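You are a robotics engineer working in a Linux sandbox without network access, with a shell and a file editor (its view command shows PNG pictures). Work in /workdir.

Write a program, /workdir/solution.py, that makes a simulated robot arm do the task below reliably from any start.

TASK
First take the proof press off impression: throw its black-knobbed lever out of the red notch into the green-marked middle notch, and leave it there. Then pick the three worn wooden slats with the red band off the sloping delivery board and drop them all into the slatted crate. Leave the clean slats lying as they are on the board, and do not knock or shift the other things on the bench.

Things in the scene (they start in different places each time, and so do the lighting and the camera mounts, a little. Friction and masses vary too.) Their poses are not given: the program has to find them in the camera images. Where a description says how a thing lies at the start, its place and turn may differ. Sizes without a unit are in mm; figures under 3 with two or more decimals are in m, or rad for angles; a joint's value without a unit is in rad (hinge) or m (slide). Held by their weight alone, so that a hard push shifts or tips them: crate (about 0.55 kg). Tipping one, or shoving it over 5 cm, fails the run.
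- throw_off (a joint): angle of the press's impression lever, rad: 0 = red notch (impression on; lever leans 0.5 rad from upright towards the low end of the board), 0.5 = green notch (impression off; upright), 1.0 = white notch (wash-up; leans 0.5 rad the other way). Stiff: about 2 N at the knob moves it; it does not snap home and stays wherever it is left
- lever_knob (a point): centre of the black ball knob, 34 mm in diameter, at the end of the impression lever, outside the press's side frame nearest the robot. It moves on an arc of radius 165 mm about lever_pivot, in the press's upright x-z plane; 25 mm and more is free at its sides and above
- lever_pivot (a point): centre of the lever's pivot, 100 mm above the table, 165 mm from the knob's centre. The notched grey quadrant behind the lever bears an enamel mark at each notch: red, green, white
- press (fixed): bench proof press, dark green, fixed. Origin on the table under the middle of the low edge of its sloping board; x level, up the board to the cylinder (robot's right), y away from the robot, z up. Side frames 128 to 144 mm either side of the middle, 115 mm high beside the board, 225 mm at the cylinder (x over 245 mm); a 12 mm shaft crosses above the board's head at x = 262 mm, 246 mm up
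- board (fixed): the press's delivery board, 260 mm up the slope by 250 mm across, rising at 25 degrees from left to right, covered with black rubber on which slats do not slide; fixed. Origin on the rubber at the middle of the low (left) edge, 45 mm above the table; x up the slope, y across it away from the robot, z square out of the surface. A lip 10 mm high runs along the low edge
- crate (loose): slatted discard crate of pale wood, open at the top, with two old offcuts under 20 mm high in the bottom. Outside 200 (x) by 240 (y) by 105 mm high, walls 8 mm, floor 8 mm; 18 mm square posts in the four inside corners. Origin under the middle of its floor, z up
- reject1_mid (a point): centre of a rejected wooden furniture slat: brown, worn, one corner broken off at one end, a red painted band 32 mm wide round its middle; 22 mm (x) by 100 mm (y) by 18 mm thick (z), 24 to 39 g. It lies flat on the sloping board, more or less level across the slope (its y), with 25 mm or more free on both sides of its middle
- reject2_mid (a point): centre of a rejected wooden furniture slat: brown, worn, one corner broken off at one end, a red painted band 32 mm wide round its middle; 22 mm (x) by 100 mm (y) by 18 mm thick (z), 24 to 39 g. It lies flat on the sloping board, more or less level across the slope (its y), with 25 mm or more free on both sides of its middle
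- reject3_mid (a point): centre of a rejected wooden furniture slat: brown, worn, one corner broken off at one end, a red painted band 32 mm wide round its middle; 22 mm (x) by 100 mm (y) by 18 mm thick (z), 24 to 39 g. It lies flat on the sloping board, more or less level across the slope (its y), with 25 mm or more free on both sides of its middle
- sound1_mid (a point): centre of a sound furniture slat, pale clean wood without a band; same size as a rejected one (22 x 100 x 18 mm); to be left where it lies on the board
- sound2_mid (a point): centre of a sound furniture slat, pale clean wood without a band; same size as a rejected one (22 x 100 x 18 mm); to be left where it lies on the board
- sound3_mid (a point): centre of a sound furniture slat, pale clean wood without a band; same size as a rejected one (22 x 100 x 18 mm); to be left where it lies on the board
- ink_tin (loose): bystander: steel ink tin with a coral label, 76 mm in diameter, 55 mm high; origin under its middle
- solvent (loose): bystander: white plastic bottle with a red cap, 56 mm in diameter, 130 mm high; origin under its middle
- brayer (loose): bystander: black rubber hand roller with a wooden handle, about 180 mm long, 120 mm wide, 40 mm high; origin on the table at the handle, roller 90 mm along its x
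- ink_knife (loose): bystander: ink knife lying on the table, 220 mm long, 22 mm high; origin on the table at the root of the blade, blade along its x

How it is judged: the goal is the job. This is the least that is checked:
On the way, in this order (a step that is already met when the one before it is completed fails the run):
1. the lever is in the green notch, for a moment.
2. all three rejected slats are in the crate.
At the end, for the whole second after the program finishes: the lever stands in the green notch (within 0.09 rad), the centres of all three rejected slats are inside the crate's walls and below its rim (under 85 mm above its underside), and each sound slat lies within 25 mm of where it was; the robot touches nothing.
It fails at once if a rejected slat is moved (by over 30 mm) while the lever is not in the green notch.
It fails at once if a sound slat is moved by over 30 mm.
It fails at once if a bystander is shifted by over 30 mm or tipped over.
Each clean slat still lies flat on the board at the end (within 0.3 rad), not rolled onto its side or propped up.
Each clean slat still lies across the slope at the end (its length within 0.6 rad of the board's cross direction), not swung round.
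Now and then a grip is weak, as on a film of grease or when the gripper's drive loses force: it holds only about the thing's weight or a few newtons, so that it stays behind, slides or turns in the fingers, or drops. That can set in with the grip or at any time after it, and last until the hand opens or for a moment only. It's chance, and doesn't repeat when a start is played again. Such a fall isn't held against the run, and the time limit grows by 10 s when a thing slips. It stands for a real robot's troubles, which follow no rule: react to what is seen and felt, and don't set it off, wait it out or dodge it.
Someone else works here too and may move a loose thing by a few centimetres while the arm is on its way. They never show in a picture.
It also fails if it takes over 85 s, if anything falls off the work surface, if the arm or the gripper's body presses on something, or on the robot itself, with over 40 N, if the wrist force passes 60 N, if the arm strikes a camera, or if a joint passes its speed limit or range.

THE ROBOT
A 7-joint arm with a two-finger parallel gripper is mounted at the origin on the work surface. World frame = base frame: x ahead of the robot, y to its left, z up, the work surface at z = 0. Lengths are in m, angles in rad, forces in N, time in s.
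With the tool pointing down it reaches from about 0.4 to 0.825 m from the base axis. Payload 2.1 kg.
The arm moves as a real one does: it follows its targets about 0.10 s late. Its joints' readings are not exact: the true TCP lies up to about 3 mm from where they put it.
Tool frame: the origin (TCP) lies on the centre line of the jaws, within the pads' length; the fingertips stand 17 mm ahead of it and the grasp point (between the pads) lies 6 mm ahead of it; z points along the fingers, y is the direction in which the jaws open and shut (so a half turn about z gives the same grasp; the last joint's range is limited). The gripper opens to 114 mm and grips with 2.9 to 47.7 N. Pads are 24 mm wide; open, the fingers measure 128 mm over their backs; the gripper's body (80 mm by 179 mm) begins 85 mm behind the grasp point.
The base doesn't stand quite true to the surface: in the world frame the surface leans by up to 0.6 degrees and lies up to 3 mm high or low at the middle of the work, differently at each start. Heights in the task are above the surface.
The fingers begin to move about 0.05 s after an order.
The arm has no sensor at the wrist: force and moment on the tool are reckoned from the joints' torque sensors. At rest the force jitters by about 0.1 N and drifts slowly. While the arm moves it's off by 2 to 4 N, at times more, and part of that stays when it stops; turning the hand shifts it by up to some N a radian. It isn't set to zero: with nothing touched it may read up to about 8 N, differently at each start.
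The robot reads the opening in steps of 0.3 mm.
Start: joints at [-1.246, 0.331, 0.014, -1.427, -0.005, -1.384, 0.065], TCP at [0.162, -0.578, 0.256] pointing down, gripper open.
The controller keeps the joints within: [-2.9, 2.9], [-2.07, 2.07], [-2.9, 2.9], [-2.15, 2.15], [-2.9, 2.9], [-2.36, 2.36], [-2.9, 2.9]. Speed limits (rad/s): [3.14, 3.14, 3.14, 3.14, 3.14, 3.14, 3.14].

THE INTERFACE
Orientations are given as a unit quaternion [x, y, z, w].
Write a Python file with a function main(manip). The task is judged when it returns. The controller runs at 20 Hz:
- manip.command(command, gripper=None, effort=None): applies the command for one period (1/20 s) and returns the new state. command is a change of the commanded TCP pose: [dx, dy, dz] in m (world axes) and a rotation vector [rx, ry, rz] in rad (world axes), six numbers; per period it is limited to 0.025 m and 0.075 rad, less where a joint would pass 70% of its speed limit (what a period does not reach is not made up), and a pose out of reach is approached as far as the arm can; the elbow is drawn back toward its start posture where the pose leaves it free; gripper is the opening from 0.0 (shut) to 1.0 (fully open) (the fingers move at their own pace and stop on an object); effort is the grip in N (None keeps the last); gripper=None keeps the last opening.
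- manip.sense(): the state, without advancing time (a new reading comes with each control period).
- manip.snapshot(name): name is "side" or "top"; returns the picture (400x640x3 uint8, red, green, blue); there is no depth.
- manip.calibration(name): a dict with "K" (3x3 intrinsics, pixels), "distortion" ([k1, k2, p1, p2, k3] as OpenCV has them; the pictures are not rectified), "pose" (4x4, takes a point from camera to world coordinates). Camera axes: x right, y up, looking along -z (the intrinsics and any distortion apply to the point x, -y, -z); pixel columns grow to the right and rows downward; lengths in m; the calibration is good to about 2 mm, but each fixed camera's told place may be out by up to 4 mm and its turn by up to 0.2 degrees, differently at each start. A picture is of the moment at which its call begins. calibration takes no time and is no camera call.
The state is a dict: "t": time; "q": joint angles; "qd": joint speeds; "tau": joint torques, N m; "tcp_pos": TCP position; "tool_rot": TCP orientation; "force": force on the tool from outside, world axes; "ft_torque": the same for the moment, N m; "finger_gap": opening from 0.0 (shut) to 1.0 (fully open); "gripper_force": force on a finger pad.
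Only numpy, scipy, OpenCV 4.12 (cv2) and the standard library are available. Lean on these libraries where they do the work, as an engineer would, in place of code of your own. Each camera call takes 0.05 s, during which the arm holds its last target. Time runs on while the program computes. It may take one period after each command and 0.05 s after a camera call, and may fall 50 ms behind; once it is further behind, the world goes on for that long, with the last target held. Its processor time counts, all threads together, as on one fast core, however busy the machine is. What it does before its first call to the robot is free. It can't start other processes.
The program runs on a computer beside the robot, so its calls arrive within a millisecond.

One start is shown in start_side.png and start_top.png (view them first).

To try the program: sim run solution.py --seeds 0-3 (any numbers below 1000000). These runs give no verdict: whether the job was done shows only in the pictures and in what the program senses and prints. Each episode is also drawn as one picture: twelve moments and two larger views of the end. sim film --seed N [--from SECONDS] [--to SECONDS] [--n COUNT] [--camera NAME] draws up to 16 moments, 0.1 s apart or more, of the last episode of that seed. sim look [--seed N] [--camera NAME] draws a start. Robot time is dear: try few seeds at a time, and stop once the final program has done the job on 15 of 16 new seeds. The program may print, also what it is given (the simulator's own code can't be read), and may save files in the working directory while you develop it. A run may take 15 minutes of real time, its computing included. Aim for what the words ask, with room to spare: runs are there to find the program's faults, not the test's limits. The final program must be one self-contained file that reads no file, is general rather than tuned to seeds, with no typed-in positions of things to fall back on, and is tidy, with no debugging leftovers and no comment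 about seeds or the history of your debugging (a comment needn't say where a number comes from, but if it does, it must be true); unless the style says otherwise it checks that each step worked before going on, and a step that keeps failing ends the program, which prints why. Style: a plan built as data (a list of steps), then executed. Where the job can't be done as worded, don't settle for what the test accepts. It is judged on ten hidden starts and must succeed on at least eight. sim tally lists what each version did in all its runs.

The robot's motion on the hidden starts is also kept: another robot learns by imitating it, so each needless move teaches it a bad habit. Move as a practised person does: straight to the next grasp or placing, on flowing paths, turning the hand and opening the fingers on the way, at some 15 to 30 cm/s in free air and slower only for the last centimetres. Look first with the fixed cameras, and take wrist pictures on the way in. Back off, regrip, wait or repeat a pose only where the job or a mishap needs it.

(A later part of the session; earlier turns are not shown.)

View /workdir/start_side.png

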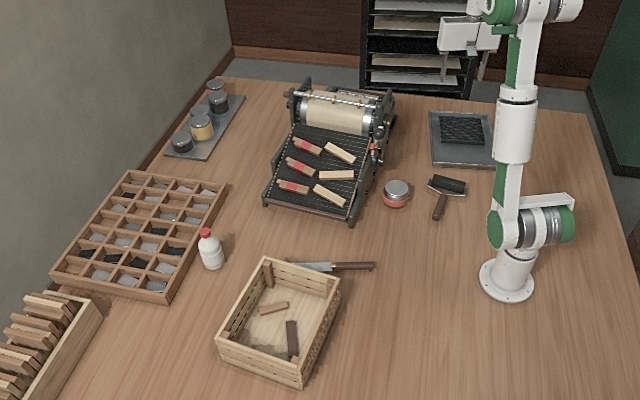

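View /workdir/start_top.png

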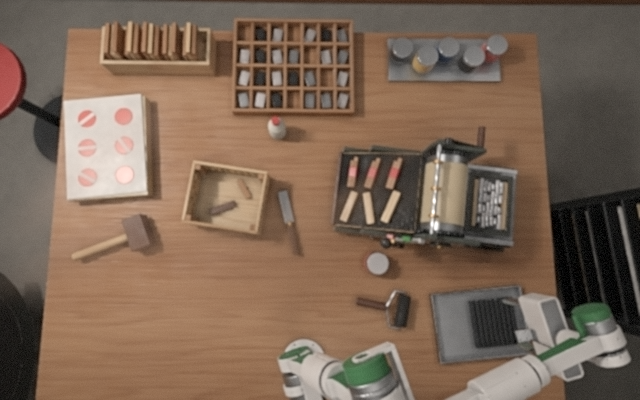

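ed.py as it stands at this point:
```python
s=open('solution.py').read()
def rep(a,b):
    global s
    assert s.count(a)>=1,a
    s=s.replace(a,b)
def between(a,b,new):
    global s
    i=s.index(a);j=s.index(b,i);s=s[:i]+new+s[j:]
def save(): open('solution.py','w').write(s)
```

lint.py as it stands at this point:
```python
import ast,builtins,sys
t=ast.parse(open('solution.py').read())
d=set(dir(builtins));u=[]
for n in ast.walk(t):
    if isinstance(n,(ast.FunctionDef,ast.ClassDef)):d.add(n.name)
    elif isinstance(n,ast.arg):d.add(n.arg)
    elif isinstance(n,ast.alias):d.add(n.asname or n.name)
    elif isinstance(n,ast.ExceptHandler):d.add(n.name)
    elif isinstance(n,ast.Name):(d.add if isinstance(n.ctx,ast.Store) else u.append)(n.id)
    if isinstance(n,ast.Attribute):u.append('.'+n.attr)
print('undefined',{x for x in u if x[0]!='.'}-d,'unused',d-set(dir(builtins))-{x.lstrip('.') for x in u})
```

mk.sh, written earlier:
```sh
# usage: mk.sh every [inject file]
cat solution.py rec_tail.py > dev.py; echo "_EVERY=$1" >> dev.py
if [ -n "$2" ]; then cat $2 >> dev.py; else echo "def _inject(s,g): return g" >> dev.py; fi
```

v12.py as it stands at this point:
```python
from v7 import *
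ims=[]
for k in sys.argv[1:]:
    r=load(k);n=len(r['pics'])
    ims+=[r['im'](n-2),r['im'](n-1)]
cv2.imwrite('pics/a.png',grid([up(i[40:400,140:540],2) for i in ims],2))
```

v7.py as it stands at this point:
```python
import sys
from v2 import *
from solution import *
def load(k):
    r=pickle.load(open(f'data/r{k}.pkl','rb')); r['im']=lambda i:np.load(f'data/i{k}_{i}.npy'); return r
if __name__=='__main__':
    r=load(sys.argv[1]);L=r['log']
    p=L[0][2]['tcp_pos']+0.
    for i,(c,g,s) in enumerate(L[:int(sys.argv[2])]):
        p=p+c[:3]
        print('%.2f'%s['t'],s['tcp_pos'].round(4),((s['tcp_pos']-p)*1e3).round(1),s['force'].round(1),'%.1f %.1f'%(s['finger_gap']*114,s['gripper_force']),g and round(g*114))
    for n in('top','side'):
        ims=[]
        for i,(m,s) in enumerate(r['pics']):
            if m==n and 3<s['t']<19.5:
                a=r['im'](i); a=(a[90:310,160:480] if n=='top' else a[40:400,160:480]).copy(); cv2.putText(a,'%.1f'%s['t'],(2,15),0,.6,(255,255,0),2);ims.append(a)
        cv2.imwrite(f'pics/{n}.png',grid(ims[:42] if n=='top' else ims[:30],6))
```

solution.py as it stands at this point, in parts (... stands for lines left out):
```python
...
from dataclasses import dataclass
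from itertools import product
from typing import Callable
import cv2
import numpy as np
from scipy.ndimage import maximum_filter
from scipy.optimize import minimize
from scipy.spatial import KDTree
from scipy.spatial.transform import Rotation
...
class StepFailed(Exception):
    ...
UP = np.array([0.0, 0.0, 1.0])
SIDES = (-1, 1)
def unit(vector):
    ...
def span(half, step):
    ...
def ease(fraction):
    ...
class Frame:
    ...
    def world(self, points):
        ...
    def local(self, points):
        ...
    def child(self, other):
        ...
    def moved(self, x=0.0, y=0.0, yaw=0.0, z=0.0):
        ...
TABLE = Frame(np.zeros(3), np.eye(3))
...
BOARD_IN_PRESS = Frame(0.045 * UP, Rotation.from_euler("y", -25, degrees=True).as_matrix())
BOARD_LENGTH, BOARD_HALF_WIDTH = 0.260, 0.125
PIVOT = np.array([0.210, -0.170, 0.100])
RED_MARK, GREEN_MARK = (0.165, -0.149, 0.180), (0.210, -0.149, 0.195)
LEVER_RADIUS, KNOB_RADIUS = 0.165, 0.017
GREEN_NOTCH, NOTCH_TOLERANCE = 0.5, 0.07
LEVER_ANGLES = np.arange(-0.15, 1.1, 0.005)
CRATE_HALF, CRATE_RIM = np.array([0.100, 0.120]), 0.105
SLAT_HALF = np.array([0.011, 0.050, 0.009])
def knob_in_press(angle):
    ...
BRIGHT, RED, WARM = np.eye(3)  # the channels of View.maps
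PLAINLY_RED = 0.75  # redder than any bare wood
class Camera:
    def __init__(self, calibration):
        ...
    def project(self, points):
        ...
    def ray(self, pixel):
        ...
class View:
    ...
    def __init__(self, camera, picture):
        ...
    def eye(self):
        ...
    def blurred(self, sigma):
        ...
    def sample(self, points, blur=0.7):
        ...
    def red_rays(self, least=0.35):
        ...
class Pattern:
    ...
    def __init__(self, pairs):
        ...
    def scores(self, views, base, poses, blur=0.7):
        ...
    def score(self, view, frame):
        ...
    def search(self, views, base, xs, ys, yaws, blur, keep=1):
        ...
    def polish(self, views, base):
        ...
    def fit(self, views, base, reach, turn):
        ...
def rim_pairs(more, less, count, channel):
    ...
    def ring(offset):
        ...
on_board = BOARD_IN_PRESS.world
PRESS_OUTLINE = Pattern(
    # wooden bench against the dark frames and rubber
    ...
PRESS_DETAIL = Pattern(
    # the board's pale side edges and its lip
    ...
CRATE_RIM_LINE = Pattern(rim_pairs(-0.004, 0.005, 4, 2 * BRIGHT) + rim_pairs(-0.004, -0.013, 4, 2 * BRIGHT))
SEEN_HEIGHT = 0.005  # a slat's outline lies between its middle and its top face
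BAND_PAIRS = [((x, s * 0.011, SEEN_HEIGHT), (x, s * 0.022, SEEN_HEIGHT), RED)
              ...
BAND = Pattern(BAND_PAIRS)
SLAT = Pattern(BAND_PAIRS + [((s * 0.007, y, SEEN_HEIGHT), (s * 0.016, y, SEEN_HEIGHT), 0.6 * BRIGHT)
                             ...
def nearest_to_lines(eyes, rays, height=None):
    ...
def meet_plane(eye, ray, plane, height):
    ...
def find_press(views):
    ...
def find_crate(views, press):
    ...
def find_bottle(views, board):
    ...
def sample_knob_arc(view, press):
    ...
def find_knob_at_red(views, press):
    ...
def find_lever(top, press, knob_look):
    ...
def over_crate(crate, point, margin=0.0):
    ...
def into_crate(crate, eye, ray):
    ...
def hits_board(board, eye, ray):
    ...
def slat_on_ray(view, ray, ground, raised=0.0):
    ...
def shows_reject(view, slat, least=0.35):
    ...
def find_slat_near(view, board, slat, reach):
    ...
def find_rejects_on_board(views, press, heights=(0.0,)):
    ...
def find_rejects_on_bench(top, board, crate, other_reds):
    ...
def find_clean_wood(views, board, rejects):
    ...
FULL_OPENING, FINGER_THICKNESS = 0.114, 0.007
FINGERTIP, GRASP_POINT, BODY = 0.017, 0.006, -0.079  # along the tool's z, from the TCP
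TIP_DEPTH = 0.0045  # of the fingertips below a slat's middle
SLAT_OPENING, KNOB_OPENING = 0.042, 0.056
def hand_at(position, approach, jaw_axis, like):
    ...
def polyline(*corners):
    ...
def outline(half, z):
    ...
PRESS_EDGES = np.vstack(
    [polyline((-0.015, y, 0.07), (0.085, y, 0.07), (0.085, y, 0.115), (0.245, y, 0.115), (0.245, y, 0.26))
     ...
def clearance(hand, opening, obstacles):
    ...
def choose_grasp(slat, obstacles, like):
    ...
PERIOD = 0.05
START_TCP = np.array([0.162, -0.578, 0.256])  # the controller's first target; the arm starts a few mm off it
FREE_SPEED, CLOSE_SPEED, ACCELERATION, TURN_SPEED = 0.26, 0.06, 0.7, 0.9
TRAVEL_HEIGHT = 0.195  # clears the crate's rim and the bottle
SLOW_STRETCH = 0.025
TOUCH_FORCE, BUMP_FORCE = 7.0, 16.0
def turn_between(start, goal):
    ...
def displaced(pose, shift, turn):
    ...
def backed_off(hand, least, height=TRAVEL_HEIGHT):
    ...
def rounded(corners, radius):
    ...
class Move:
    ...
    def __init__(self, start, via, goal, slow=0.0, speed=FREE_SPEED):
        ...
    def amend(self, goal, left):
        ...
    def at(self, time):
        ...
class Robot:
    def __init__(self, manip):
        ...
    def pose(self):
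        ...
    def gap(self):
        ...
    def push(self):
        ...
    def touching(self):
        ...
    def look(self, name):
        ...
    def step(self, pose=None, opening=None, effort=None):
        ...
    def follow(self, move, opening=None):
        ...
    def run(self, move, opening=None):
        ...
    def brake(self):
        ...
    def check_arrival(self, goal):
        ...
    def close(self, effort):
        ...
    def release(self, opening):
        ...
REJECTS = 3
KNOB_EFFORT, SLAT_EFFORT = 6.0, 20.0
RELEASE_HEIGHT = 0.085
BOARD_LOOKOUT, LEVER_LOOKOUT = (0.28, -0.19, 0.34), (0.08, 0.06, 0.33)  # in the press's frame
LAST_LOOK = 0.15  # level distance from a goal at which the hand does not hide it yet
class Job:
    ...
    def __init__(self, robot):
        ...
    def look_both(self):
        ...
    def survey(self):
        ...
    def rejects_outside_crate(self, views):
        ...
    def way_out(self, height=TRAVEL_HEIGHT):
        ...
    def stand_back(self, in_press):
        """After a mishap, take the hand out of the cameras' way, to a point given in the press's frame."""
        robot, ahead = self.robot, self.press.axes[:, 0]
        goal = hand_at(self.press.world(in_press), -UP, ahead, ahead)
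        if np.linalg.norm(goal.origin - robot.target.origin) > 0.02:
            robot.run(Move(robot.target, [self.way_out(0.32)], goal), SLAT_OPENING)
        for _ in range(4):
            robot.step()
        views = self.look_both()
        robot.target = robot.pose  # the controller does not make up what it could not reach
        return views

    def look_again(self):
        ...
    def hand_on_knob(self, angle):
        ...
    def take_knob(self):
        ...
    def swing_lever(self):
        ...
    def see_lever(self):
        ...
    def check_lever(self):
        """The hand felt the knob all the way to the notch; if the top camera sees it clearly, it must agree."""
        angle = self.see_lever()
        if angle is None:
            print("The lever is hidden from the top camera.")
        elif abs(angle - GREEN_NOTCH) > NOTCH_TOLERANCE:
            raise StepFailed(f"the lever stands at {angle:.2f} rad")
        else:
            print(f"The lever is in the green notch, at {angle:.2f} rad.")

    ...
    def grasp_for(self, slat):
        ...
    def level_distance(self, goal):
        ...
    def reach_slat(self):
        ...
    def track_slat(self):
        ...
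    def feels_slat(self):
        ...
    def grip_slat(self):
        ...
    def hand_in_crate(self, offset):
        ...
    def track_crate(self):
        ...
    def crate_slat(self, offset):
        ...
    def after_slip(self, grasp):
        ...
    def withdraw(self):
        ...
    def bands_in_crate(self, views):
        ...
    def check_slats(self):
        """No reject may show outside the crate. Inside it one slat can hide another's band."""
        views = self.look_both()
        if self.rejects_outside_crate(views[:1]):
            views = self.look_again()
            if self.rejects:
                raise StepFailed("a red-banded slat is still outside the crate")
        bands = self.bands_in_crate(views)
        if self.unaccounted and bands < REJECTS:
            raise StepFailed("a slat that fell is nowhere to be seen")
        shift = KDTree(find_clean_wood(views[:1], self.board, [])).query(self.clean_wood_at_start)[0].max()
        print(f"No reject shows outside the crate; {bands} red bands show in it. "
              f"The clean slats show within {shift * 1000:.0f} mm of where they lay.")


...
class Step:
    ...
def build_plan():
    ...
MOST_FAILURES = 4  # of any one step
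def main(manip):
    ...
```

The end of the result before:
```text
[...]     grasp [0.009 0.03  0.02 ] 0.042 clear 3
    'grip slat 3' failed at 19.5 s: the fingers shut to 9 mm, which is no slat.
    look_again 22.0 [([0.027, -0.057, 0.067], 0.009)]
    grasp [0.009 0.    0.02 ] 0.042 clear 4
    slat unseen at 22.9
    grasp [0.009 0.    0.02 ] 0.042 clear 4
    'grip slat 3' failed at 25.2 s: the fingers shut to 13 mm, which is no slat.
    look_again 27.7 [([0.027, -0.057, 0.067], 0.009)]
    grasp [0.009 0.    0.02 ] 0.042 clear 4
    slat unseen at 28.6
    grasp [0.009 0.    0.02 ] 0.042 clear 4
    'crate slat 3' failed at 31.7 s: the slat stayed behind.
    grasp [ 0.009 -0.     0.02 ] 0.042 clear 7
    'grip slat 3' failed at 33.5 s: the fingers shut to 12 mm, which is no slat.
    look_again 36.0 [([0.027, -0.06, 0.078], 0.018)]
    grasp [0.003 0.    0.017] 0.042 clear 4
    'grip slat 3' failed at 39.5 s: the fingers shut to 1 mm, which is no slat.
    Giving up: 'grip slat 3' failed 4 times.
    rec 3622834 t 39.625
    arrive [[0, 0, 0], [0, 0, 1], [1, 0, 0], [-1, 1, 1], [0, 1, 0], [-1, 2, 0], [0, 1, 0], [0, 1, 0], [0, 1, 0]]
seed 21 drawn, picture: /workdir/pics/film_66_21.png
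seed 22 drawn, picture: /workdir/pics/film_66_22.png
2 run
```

```bash
cd /workdir; cat > v18.py <<'E'
from v7 import *
ims=[]
for k in sys.argv[1:]:
    r=load(k);P=r['pics']
    V0=[View(Camera(r['cal'][n]),r['im'](i)) for i,n in enumerate(('top','side'))]
    p=find_press(V0);b=p.child(BOARD_IN_PRESS)
    for i in range(0,len(P)-1):
        if P[i][0]=='top' and P[i+1][0]=='side' and P[i+1][1]['t']-P[i][1]['t']<.12 and (i==0 or P[i][1]['tcp_pos'][2]>.3):
            V=[View(V0[j].camera,r['im'](i+j)) for j in(0,1)]
            B=find_rejects_on_board(V,p,(0,.009,.018))
            X,Y=np.meshgrid(np.arange(-.03,.21,.0006),-span(.135,.0006));G=b.world(np.dstack([X,Y,0*X+.014]))
            for j in(0,1):
                a=cv2.remap(r['im'](i+j),V[j].camera.project(G).astype(np.float32),None,cv2.INTER_CUBIC)
                px=lambda q:(int((q[0]+.03)/.0006),int((.135-q[1])/.0006))
                for s in B:
                    for q in b.local(s.world(outline(SLAT_HALF,0))): cv2.circle(a,px(q),1,(0,255,255),-1)
                for ray in V[j].red_rays(): cv2.circle(a,px(meet_plane(V[j].eye,ray,b,.014)),4,(0,0,255),-1)
                cv2.putText(a,'%.1f'%P[i][1]['t'],(2,18),0,.6,(255,255,0),2);ims.append(a)
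cv2.imwrite('pics/a.png',grid(ims,4))
E
python3 v18.py 3622834 3949072
```

View /workdir/pics/a.png

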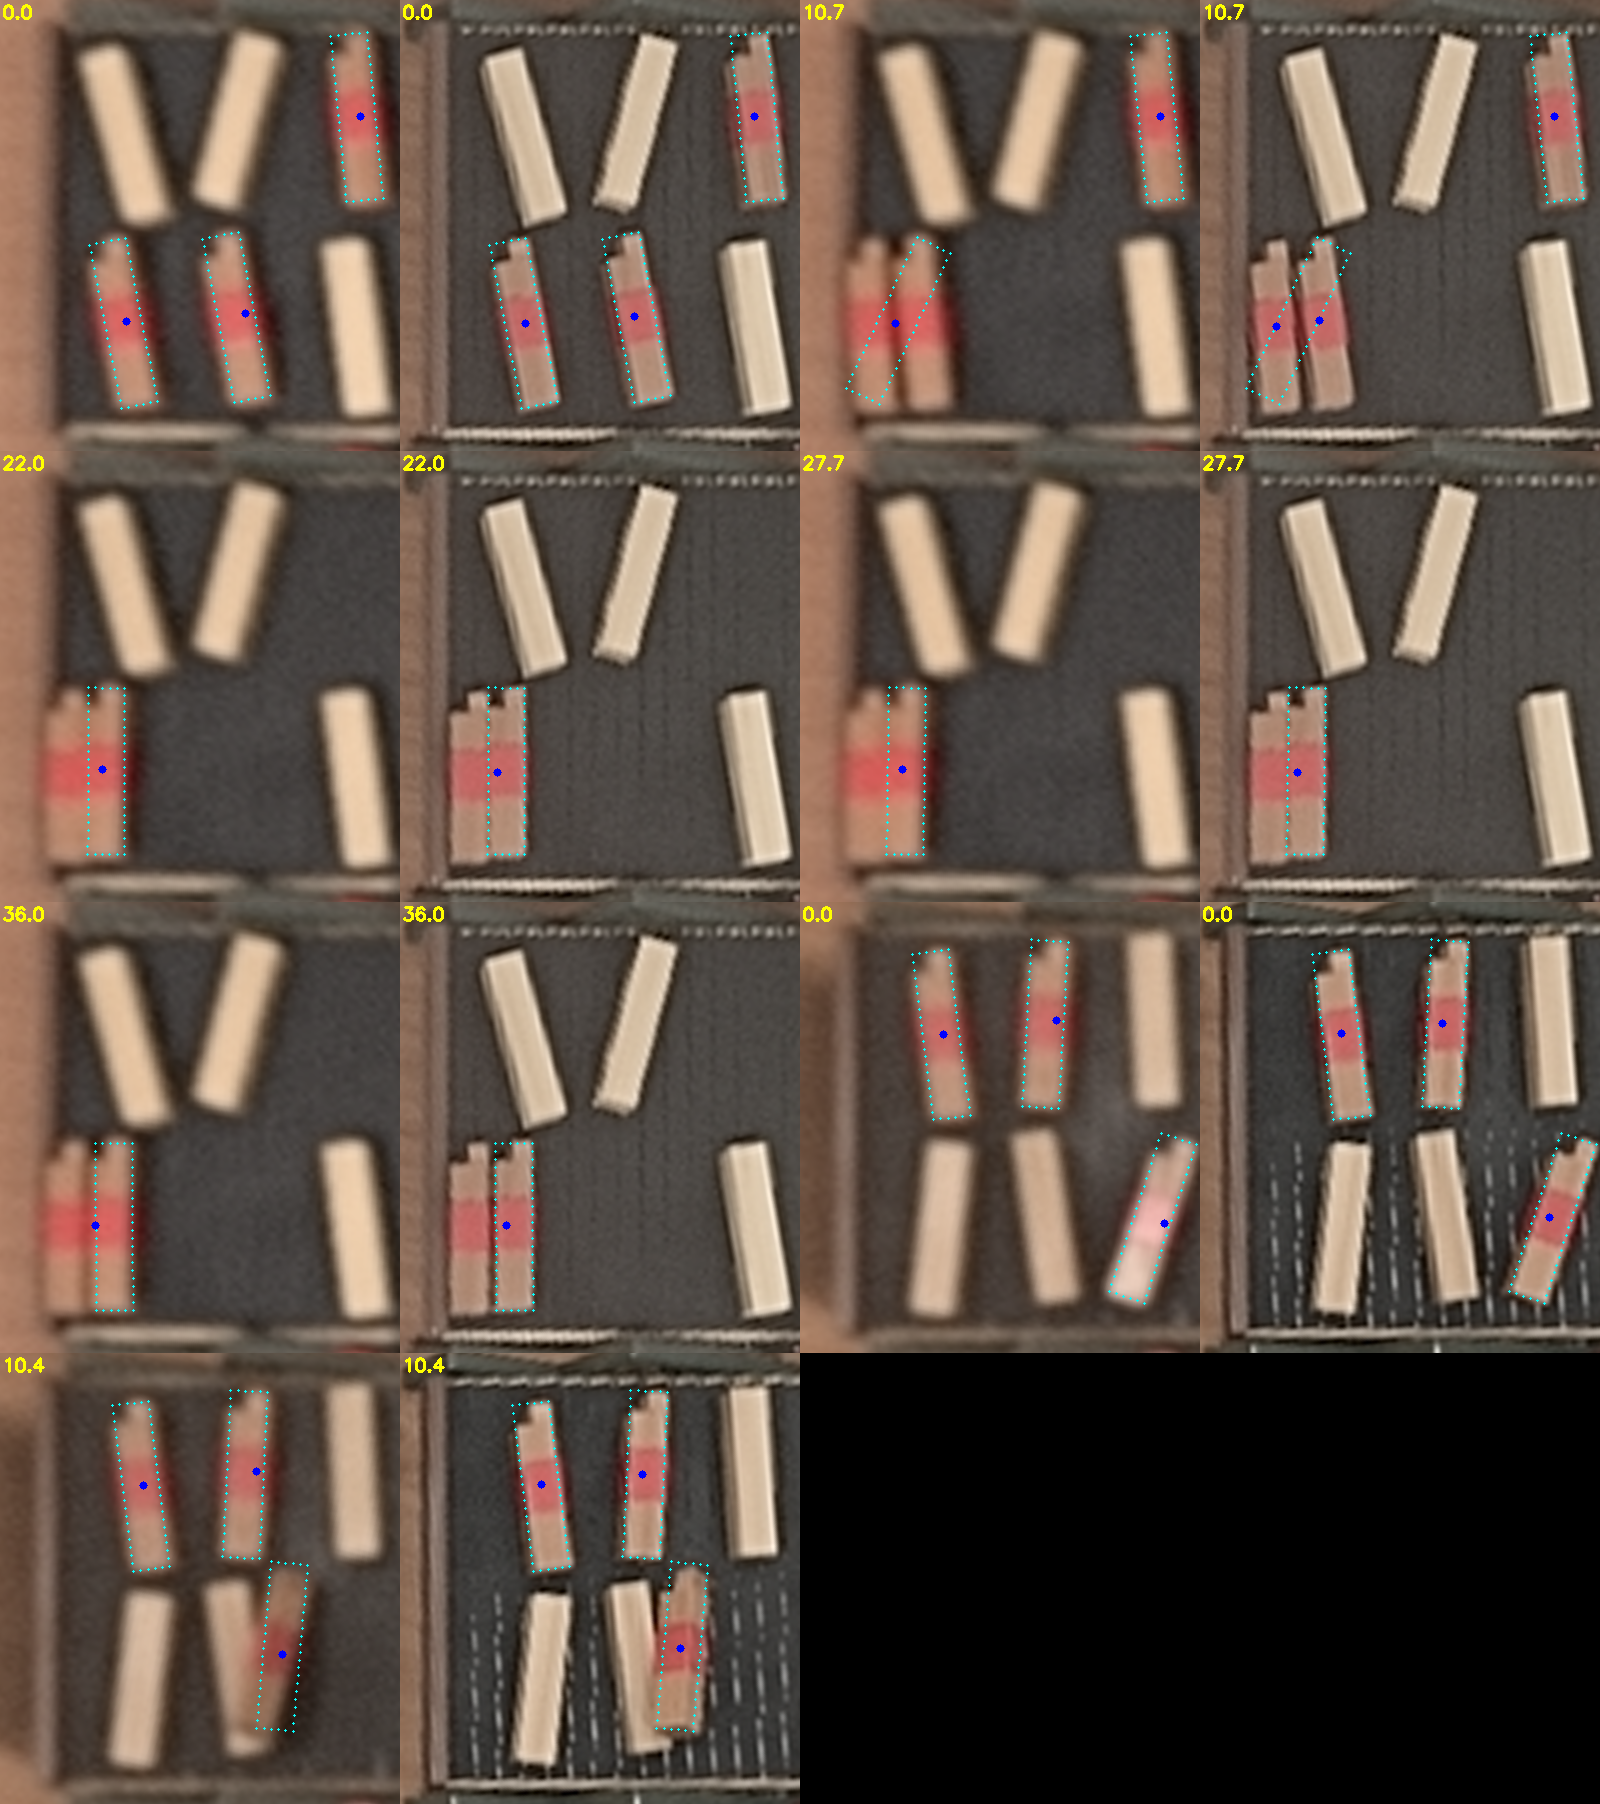

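```bash
cd /workdir; python3 - <<'E'
from ed import *
rep("        robot.target = robot.pose  # the controller does not make up what it could not reach\n","        if np.linalg.norm(robot.pose.origin - robot.target.origin) > 0.007:\n            robot.target = robot.pose  # the controller does not make up what it could not reach\n")
save()
E
python3 lint.py; awk 'length>120{print FILENAME": "FNR}' solution.py; sim run solution.py --seeds 300-315 | grep -v "drawn" | sed 's/peaks (forces.*limit)://; s/The lever is in the green notch, at/lever/; s/No reject shows outside the crate;//' | grep -v printed: ; python3 - <<'E'
import cv2,numpy as np,glob
for n,rg in(('a',range(300,308)),('b',range(308,316))):
    ims=[]
    for s in rg:
        a=cv2.imread(glob.glob(f'pics/film_*_{s}.png')[0])[675:]
        x=np.hstack([a[90:330,110:470],a[210:450,720:1000]]).copy();x=cv2.resize(x,None,fx=1.5,fy=1.5);cv2.putText(x,str(s),(5,25),0,.9,(0,255,255),2);ims.append(x)
    cv2.imwrite(f'pics/{n}.png',np.vstack([np.hstack(ims[i:i+2]) for i in range(0,8,2)]))
E
sim tally | tail -4
```

View /workdir/pics/a.png

View /workdir/pics/b.png

```text
undefined set() unused {'_', '__init__', 'main'}
seed 300: ran (24.53 s, 0.23 s of it while the program computed)
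   {'wrist_N': 9.29, 'joint_speed': 0.5}; upsets: ['crate was moved 15 mm at 8.8 s']
    lever 0.52 rad.
     3 red bands show in it. The clean slats show within 3 mm of where they lay.
    lever 0.52 rad.
    All steps done.
seed 301: ran (25.11 s, 0.21 s of it while the program computed)
   {'wrist_N': 9.79, 'joint_speed': 0.33}; upsets: ['crate was moved 23 mm at 8.7 s']
    lever 0.53 rad.
     3 red bands show in it. The clean slats show within 3 mm of where they lay.
    lever 0.54 rad.
    All steps done.
seed 302: ran (26.04 s, 0.24 s of it while the program computed)
   {'wrist_N': 8.75, 'joint_speed': 0.53}; upsets: ['crate was moved 35 mm at 8.7 s']
    lever 0.52 rad.
     3 red bands show in it. The clean slats show within 3 mm of where they lay.
    lever 0.52 rad.
    All steps done.
seed 303: ran (22.36 s, 0.21 s of it while the program computed)
   {'wrist_N': 8.68, 'joint_speed': 0.39}
    lever 0.51 rad.
     3 red bands show in it. The clean slats show within 3 mm of where they lay.
    lever 0.51 rad.
    All steps done.
seed 304: ran (24.08 s, 0.18 s of it while the program computed)
   {'wrist_N': 9.13, 'joint_speed': 0.51}
    lever 0.52 rad.
     3 red bands show in it. The clean slats show within 3 mm of where they lay.
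    lever 0.52 rad.
    All steps done.
seed 305: ran (25.45 s, 0.2 s of it while the program computed)
   {'wrist_N': 6.82, 'joint_speed': 0.54}; upsets: ['crate was moved 32 mm at 8.5 s']
    lever 0.50 rad.
     3 red bands show in it. The clean slats show within 3 mm of where they lay.
    lever 0.50 rad.
    All steps done.
seed 306: ran (24.42 s, 0.22 s of it while the program computed)
   {'wrist_N': 6.76, 'joint_speed': 0.42}; upsets: ['crate was moved 31 mm at 8.0 s']
    lever 0.51 rad.
     2 red bands show in it. The clean slats show within 3 mm of where they lay.
    lever 0.51 rad.
    All steps done.
seed 307: ran (25.39 s, 0.19 s of it while the program computed)
   {'wrist_N': 11.07, 'joint_speed': 0.48}
    lever 0.47 rad.
     3 red bands show in it. The clean slats show within 3 mm of where they lay.
    lever 0.47 rad.
    All steps done.
seed 308: ran (26.67 s, 0.22 s of it while the program computed)
   {'wrist_N': 6.98, 'joint_speed': 0.45}; upsets: ['crate was moved 21 mm at 8.9 s']
    lever 0.50 rad.
     3 red bands show in it. The clean slats show within 3 mm of where they lay.
    lever 0.50 rad.
    All steps done.
seed 309: ran (24.65 s, 0.2 s of it while the program computed)
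   {'wrist_N': 7.28, 'joint_speed': 0.52}
    lever 0.51 rad.
     3 red bands show in it. The clean slats show within 3 mm of where they lay.
    lever 0.52 rad.
    All steps done.
seed 310: ran (23.82 s, 0.23 s of it while the program computed)
   {'wrist_N': 7.97, 'joint_speed': 0.56}
    lever 0.52 rad.
     3 red bands show in it. The clean slats show within 3 mm of where they lay.
    lever 0.52 rad.
    All steps done.
seed 311: ran (22.52 s, 0.22 s of it while the program computed)
   {'wrist_N': 9.82, 'joint_speed': 0.32}
    lever 0.52 rad.
     3 red bands show in it. The clean slats show within 3 mm of where they lay.
    lever 0.52 rad.
    All steps done.
seed 312: ran (24.94 s, 0.24 s of it while the program computed)
   {'wrist_N': 8.24, 'joint_speed': 0.51}; upsets: ['crate was moved 31 mm at 8.8 s']
    lever 0.54 rad.
     3 red bands show in it. The clean slats show within 3 mm of where they lay.
    lever 0.54 rad.
    All steps done.
seed 313: ran (22.59 s, 0.24 s of it while the program computed)
   {'wrist_N': 10.81, 'joint_speed': 0.38}; upsets: ['crate was moved 16 mm at 8.2 s']
    lever 0.47 rad.
     3 red bands show in it. The clean slats show within 3 mm of where they lay.
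    lever 0.47 rad.
    All steps done.
seed 314: ran (25.27 s, 0.23 s of it while the program computed)
   {'wrist_N': 6.94, 'joint_speed': 0.29}; upsets: ['crate was moved 18 mm at 8.6 s']
    lever 0.50 rad.
     3 red bands show in it. The clean slats show within 3 mm of where they lay.
    lever 0.51 rad.
    All steps done.
seed 315: ran (25.21 s, 0.21 s of it while the program computed)
   {'wrist_N': 8.71, 'joint_speed': 0.3}
    lever 0.53 rad.
     3 red bands show in it. The clean slats show within 4 mm of where they lay.
    lever 0.53 rad.
    All steps done.
16 run
version 16, solution.py: 16 runs, on seeds 200-215; peak wrist force 11 N, highest fall 39 mm
version 17, solution.py: 1 runs, on seeds 203; peak wrist force 8 N, highest fall 32 mm
version 18, dev.py: 2 runs, on seeds 21-22; peak wrist force 13 N, highest fall 104 mm
version 19, solution.py as it stands: 16 runs, on seeds 300-315; peak wrist force 11 N, highest fall 38 mm
```

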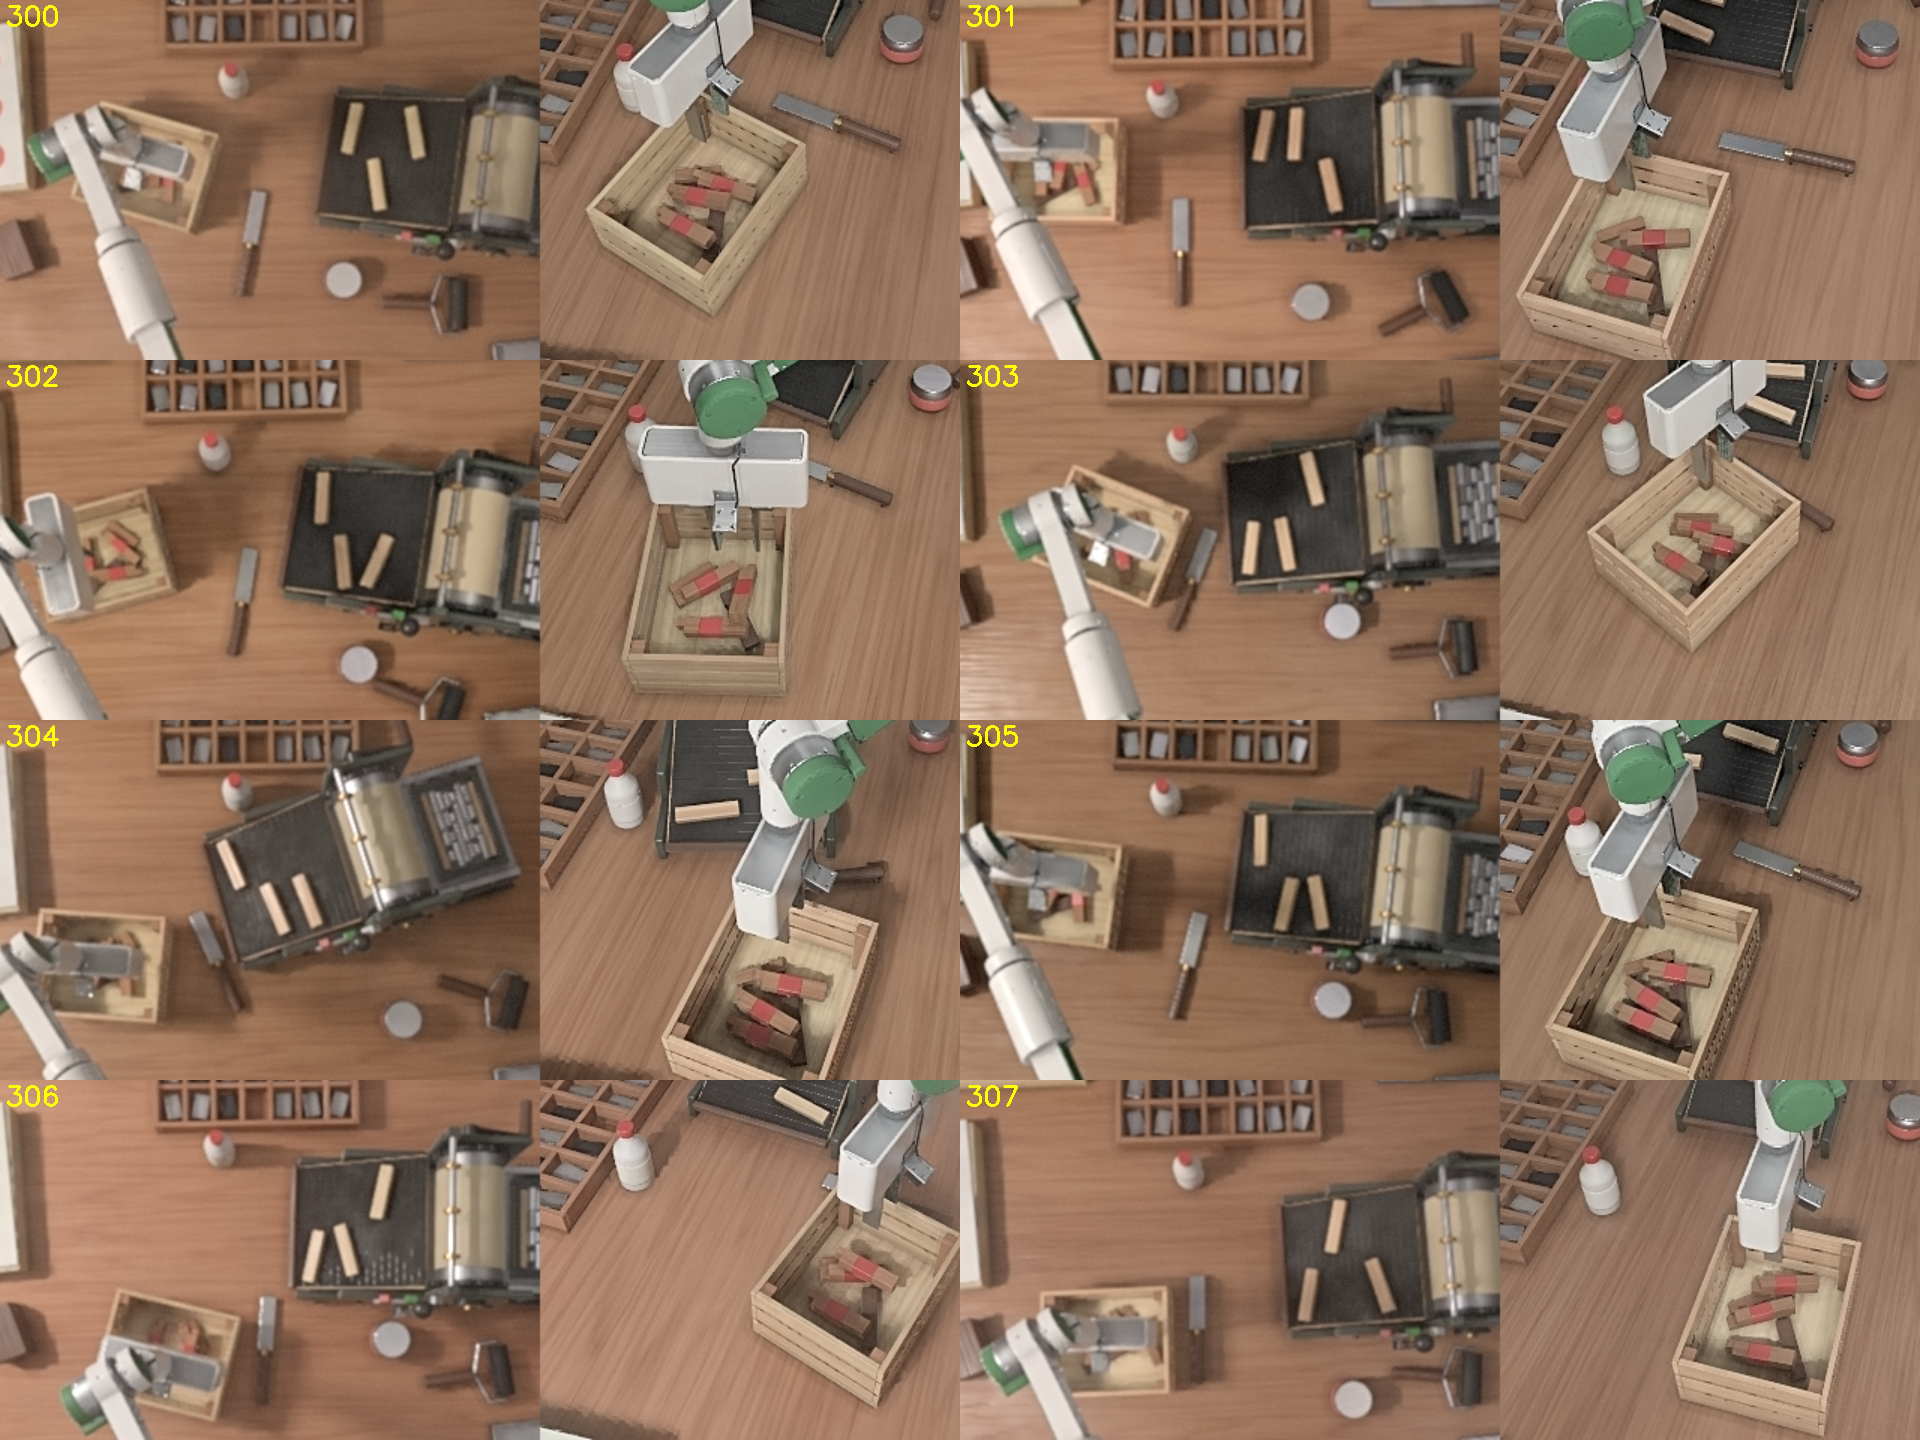

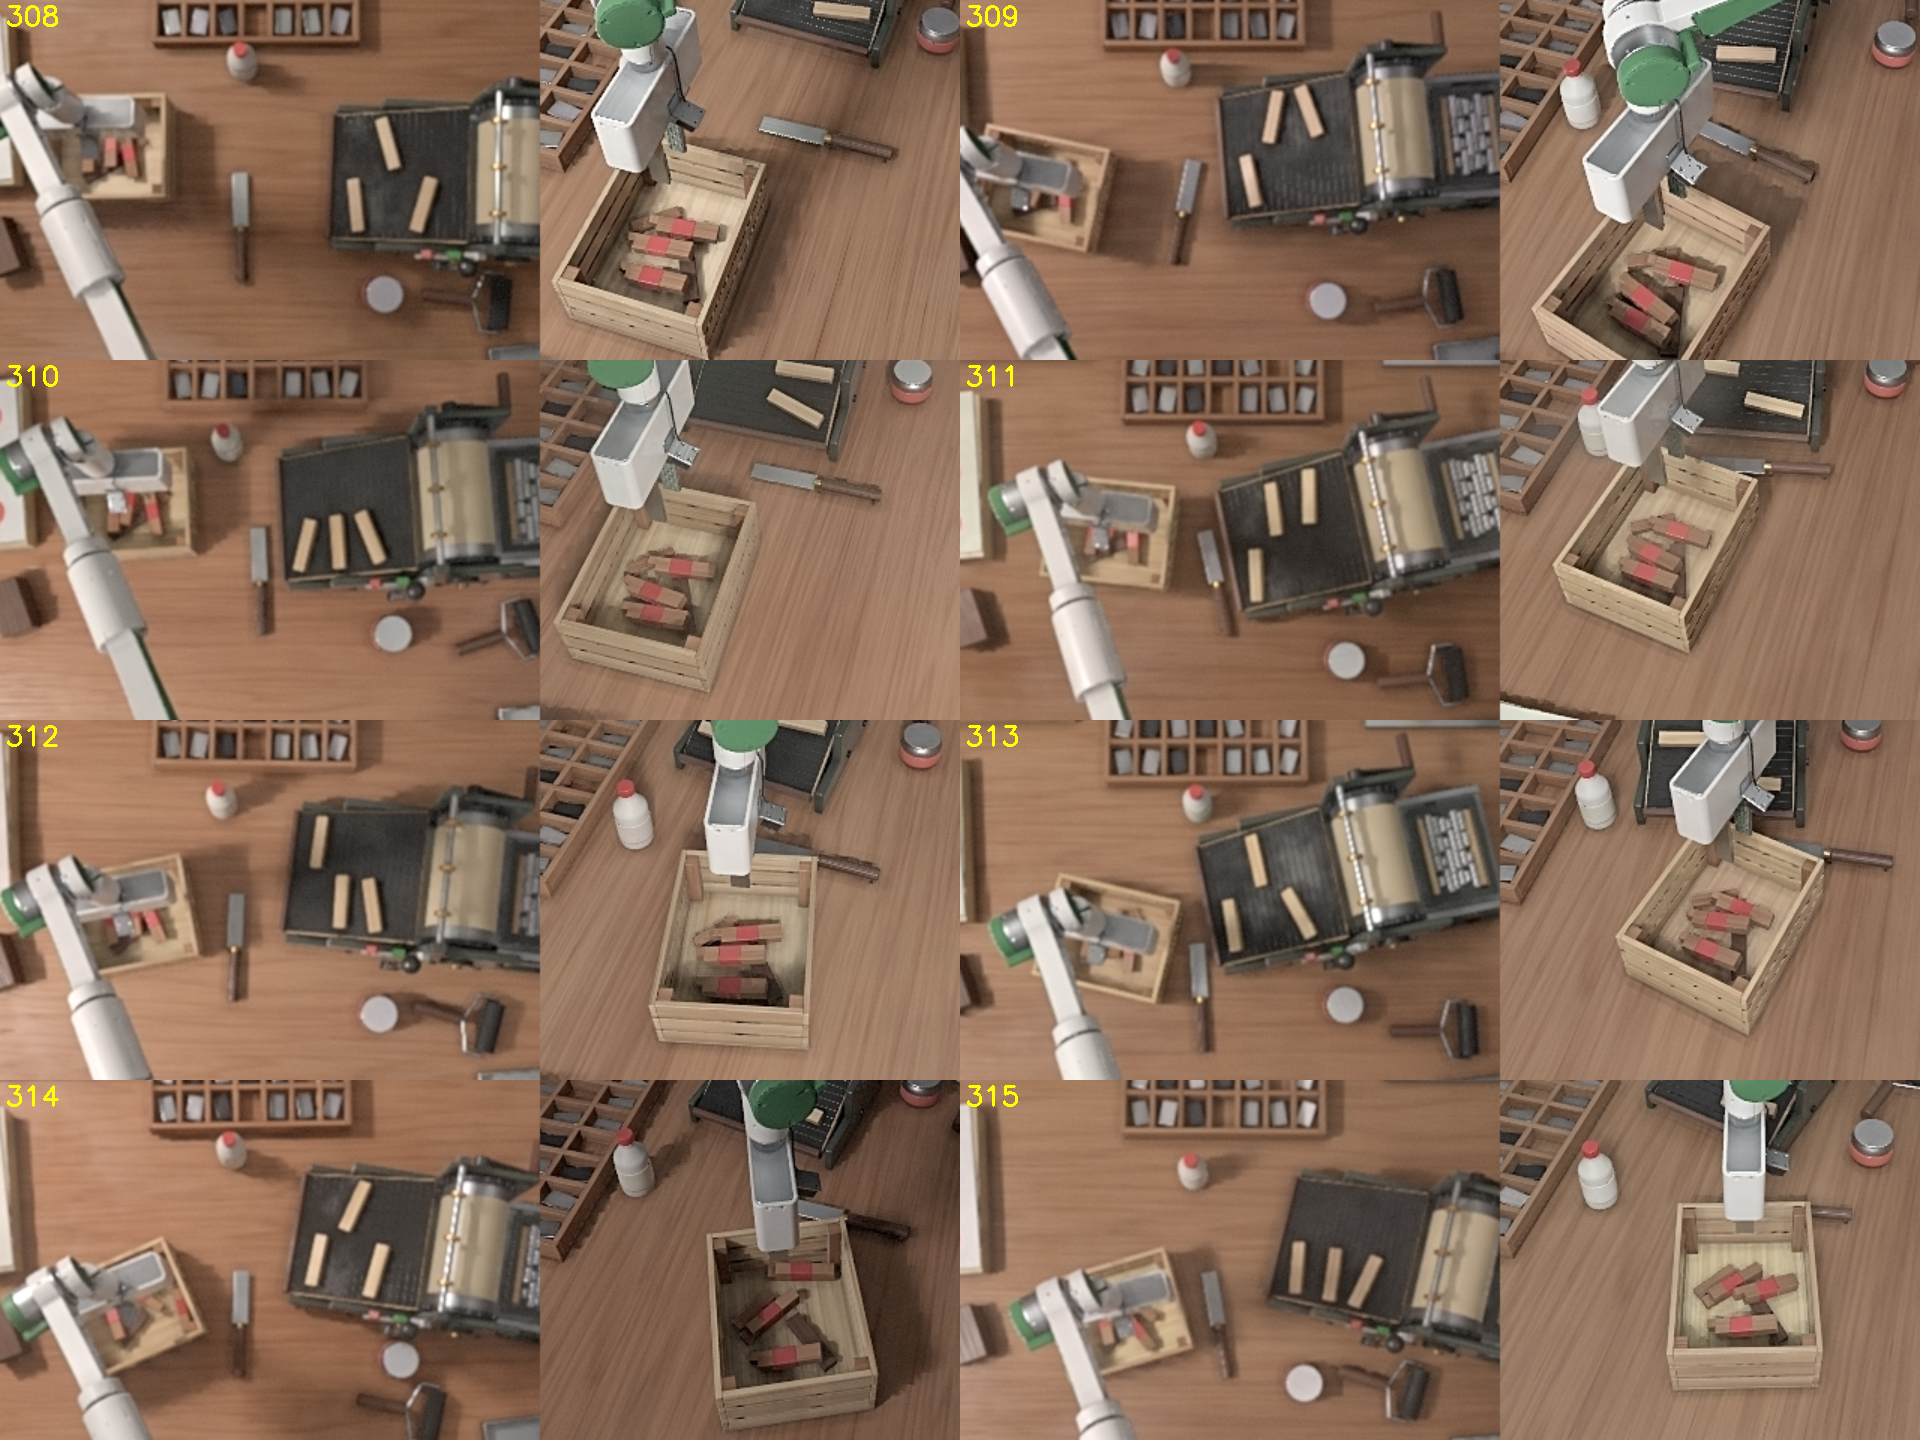

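```bash
cd /workdir; rm -rf data __pycache__ v*.py vis.py dev.py inj*.py rec_tail.py probe.py ed.py lint.py mk.sh; ls; grep -nE "seed|open\(|pickle" solution.py; wc -l solution.py; sim tally | tail -1
```

```text
pics
solution.py
start_side.png
start_top.png
951 solution.py
version 19, solution.py as it stands: 16 runs, on seeds 300-315; peak wrist force 11 N, highest fall 38 mm
```

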